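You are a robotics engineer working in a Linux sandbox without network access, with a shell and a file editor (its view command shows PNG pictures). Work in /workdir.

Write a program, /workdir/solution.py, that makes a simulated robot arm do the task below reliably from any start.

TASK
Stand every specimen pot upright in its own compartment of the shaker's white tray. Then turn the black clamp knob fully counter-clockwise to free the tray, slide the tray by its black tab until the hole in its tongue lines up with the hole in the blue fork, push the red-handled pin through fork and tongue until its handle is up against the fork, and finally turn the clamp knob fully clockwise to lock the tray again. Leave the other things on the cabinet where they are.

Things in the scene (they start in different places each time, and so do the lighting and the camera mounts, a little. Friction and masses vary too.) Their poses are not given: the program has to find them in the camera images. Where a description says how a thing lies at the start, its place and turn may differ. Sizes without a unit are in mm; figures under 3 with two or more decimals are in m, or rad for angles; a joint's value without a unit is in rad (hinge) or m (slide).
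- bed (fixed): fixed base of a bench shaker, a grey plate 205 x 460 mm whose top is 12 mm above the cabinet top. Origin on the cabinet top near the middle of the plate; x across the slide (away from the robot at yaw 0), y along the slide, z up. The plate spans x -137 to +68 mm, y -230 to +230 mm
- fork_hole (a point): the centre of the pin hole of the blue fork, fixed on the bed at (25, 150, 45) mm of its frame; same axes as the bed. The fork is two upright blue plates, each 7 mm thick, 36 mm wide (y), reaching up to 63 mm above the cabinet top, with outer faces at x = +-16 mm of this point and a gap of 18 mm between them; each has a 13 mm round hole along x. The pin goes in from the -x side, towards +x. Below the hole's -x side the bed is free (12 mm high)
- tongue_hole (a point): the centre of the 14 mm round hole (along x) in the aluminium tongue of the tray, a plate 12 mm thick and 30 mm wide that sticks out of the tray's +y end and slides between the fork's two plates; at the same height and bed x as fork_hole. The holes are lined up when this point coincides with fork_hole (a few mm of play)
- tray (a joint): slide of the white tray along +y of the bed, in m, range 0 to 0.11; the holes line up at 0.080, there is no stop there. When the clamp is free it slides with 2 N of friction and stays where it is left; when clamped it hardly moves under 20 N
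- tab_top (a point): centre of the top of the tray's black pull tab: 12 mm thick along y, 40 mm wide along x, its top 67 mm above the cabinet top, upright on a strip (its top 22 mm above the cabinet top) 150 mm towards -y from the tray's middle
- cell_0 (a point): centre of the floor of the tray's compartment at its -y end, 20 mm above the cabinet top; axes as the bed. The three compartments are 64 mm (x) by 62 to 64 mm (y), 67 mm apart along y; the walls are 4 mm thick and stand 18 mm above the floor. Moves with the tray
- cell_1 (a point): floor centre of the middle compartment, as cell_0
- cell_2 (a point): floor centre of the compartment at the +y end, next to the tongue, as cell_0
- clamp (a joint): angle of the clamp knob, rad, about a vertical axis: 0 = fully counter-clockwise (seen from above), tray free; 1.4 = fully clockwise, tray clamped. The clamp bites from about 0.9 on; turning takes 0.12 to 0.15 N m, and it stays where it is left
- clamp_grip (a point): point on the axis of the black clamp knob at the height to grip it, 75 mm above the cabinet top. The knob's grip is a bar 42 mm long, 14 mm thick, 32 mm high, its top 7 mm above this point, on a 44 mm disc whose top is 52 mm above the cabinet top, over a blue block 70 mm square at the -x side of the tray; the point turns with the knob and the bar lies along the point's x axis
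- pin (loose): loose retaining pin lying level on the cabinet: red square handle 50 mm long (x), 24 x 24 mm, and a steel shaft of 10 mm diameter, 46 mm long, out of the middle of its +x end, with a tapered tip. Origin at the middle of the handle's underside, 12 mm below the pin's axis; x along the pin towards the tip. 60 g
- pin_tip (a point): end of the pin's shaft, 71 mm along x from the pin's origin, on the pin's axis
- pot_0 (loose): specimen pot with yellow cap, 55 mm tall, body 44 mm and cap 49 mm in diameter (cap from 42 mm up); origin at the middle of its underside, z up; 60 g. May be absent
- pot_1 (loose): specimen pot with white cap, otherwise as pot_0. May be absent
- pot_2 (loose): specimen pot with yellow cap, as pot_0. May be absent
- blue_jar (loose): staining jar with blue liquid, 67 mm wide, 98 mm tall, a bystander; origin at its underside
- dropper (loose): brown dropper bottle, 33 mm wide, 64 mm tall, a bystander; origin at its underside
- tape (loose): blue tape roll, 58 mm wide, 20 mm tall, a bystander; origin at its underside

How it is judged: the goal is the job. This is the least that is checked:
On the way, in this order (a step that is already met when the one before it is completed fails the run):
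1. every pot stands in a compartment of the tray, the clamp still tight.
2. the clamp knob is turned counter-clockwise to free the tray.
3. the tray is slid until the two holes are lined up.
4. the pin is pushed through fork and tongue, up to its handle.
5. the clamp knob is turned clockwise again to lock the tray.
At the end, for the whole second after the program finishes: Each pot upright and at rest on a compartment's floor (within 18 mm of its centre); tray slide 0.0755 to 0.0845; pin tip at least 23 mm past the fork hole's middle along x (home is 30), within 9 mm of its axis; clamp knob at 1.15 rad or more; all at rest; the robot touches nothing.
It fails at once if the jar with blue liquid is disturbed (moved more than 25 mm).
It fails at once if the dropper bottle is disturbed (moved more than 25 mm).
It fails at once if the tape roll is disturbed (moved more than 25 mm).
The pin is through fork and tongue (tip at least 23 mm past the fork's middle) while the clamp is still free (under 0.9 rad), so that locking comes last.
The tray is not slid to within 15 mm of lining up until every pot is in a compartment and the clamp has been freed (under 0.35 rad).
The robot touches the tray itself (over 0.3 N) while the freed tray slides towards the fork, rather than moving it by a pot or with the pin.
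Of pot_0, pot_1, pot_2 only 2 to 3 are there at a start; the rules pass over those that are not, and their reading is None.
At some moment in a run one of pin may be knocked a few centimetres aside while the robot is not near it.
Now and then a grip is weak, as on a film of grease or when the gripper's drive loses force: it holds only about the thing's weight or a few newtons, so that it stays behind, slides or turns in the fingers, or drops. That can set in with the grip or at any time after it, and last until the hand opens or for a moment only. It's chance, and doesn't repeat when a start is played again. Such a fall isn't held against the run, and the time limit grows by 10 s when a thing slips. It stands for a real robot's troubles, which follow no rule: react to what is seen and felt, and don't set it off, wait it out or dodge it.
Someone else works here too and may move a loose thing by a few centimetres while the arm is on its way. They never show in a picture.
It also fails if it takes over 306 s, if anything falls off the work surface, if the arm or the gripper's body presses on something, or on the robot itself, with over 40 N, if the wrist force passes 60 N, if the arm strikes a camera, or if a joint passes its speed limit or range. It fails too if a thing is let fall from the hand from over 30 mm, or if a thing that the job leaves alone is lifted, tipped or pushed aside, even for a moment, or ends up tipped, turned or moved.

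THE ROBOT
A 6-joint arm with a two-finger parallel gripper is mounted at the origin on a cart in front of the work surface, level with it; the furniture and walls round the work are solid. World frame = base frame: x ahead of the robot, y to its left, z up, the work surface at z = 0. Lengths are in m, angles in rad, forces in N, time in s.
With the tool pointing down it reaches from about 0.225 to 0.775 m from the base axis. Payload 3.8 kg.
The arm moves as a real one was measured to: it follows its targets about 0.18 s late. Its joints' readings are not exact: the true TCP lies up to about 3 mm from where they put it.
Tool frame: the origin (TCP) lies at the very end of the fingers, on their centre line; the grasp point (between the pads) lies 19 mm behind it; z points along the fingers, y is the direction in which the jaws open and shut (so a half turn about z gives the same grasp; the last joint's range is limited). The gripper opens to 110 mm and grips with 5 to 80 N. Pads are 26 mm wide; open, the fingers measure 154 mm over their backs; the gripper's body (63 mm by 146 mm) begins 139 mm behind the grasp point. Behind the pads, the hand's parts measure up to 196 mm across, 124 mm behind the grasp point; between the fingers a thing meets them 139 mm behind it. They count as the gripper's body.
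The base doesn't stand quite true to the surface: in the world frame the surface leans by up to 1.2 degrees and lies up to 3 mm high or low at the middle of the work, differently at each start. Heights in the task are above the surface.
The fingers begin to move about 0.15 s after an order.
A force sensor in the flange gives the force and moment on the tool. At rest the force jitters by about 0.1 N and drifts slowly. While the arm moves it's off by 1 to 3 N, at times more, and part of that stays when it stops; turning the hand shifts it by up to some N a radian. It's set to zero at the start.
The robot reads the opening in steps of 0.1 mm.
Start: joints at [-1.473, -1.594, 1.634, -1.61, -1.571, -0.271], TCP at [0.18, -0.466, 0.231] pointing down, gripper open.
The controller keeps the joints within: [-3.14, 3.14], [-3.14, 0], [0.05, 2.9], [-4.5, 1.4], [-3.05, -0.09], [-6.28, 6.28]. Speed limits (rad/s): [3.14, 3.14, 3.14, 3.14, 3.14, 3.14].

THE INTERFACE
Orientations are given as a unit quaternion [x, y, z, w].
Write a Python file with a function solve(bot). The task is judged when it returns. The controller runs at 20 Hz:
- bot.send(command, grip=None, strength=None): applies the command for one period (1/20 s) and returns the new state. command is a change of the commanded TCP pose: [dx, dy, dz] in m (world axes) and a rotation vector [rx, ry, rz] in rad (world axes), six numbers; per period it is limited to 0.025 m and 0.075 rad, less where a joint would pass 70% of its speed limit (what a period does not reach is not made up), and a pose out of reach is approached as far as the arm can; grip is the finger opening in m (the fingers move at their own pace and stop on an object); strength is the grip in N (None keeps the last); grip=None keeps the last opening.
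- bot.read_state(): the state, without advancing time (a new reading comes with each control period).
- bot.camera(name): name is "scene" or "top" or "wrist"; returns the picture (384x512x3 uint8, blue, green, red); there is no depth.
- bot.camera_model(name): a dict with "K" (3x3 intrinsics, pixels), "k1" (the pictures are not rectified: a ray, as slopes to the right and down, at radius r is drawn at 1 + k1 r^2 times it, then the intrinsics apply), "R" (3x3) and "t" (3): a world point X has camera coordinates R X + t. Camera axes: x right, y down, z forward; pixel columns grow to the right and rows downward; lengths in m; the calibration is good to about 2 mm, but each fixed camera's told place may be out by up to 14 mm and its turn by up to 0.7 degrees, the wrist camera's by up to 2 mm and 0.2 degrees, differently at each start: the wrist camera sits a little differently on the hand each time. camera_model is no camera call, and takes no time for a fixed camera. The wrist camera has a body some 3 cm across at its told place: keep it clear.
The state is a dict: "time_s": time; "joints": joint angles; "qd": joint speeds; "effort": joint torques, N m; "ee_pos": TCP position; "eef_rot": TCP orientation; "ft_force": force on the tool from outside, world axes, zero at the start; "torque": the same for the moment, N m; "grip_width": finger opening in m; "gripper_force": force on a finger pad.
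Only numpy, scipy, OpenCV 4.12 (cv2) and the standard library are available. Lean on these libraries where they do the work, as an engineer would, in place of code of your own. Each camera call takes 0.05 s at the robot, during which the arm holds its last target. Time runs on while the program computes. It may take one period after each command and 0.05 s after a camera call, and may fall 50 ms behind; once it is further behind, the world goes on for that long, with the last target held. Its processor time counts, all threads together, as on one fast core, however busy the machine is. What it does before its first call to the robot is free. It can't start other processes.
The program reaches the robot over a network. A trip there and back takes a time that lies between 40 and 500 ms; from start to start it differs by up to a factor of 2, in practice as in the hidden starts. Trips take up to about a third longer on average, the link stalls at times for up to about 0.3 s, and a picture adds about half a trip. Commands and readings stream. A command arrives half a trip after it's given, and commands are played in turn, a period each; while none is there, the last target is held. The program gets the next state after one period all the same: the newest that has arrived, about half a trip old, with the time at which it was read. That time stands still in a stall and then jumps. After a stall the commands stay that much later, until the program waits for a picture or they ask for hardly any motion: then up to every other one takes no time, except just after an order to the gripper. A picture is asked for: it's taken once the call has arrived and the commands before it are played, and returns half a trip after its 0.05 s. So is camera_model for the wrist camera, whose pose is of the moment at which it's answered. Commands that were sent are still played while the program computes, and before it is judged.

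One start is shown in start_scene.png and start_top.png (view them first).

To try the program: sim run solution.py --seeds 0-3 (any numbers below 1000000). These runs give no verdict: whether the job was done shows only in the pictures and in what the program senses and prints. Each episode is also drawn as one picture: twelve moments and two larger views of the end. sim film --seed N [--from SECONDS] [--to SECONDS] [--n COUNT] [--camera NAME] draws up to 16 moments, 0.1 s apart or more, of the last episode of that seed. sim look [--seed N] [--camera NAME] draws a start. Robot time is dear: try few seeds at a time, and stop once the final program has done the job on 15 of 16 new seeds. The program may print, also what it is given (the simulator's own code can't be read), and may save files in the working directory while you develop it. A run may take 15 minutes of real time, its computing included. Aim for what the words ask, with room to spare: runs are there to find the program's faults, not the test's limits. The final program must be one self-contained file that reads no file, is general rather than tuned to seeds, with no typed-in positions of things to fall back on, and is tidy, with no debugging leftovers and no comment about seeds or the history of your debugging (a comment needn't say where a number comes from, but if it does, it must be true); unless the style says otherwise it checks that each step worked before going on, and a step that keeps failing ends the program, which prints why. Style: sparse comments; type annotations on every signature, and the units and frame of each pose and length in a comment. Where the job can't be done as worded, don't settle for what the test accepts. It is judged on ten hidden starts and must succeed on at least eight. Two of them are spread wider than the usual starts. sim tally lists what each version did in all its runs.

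View /workdir/start_scene.png

View /workdir/start_top.png

```bash
cd /workdir; ls -la; sim --help; sim run --help; sim look --help; sim film --help; nproc; python3 -V
```

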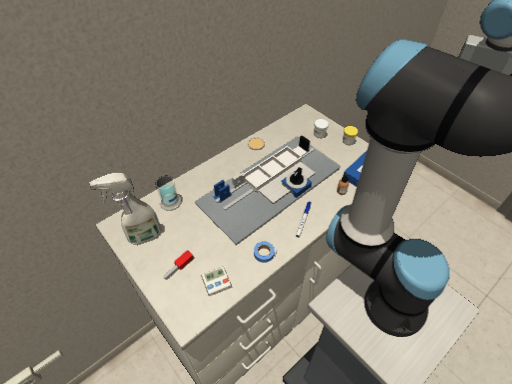

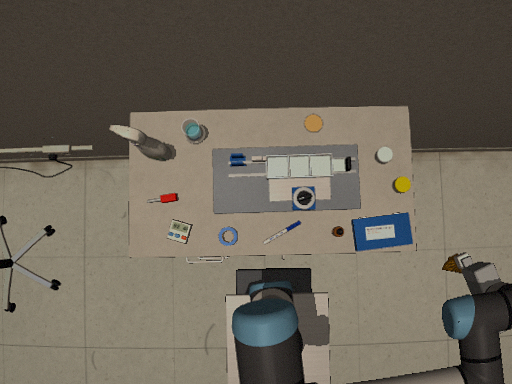

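```text
total 564
drwxr-xr-x  3 agent agent   4096 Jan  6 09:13 .
drwxr-xr-x 23 root  root    4096 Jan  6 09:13 ..
drwxr-xr-x  2 agent agent   4096 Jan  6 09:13 pics
-rw-r--r--  1 agent agent 249538 Jan  1  1970 start_scene.png
-rw-r--r--  1 agent agent 315020 Jan  1  1970 start_top.png
usage: sim [-h] {run,look,film,tally} ...

positional arguments:
  {run,look,film,tally}

options:
  -h, --help            show this help message and exit
usage: sim run [-h] [--seeds SEEDS] [--film] program

positional arguments:
  program

options:
  -h, --help     show this help message and exit
  --seeds SEEDS
  --film
usage: sim look [-h] [--seed SEED] [--camera CAMERA]

options:
  -h, --help       show this help message and exit
  --seed SEED
  --camera CAMERA
usage: sim film [-h] [--seed SEED] [--from START] [--to STOP] [--n N]
                [--camera CAMERA]

options:
  -h, --help       show this help message and exit
  --seed SEED
  --from START
  --to STOP
  --n N
  --camera CAMERA
4
Python 3.13.15
```

```bash
cd /workdir; for s in 1 2 3 4 5 6 7 8; do sim look --seed $s --camera top; done; sim look --seed 1 --camera wrist; sim look --seed 1; ls pics; sim tally
```

```text
picture: /workdir/pics/look_1.png
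picture: /workdir/pics/look_2.png
picture: /workdir/pics/look_3.png
picture: /workdir/pics/look_4.png
picture: /workdir/pics/look_5.png
picture: /workdir/pics/look_6.png
picture: /workdir/pics/look_7.png
picture: /workdir/pics/look_8.png
picture: /workdir/pics/look_9.png
picture: /workdir/pics/look_10.png
look_1.png
look_10.png
look_2.png
look_3.png
look_4.png
look_5.png
look_6.png
look_7.png
look_8.png
look_9.png
no runs yet
```

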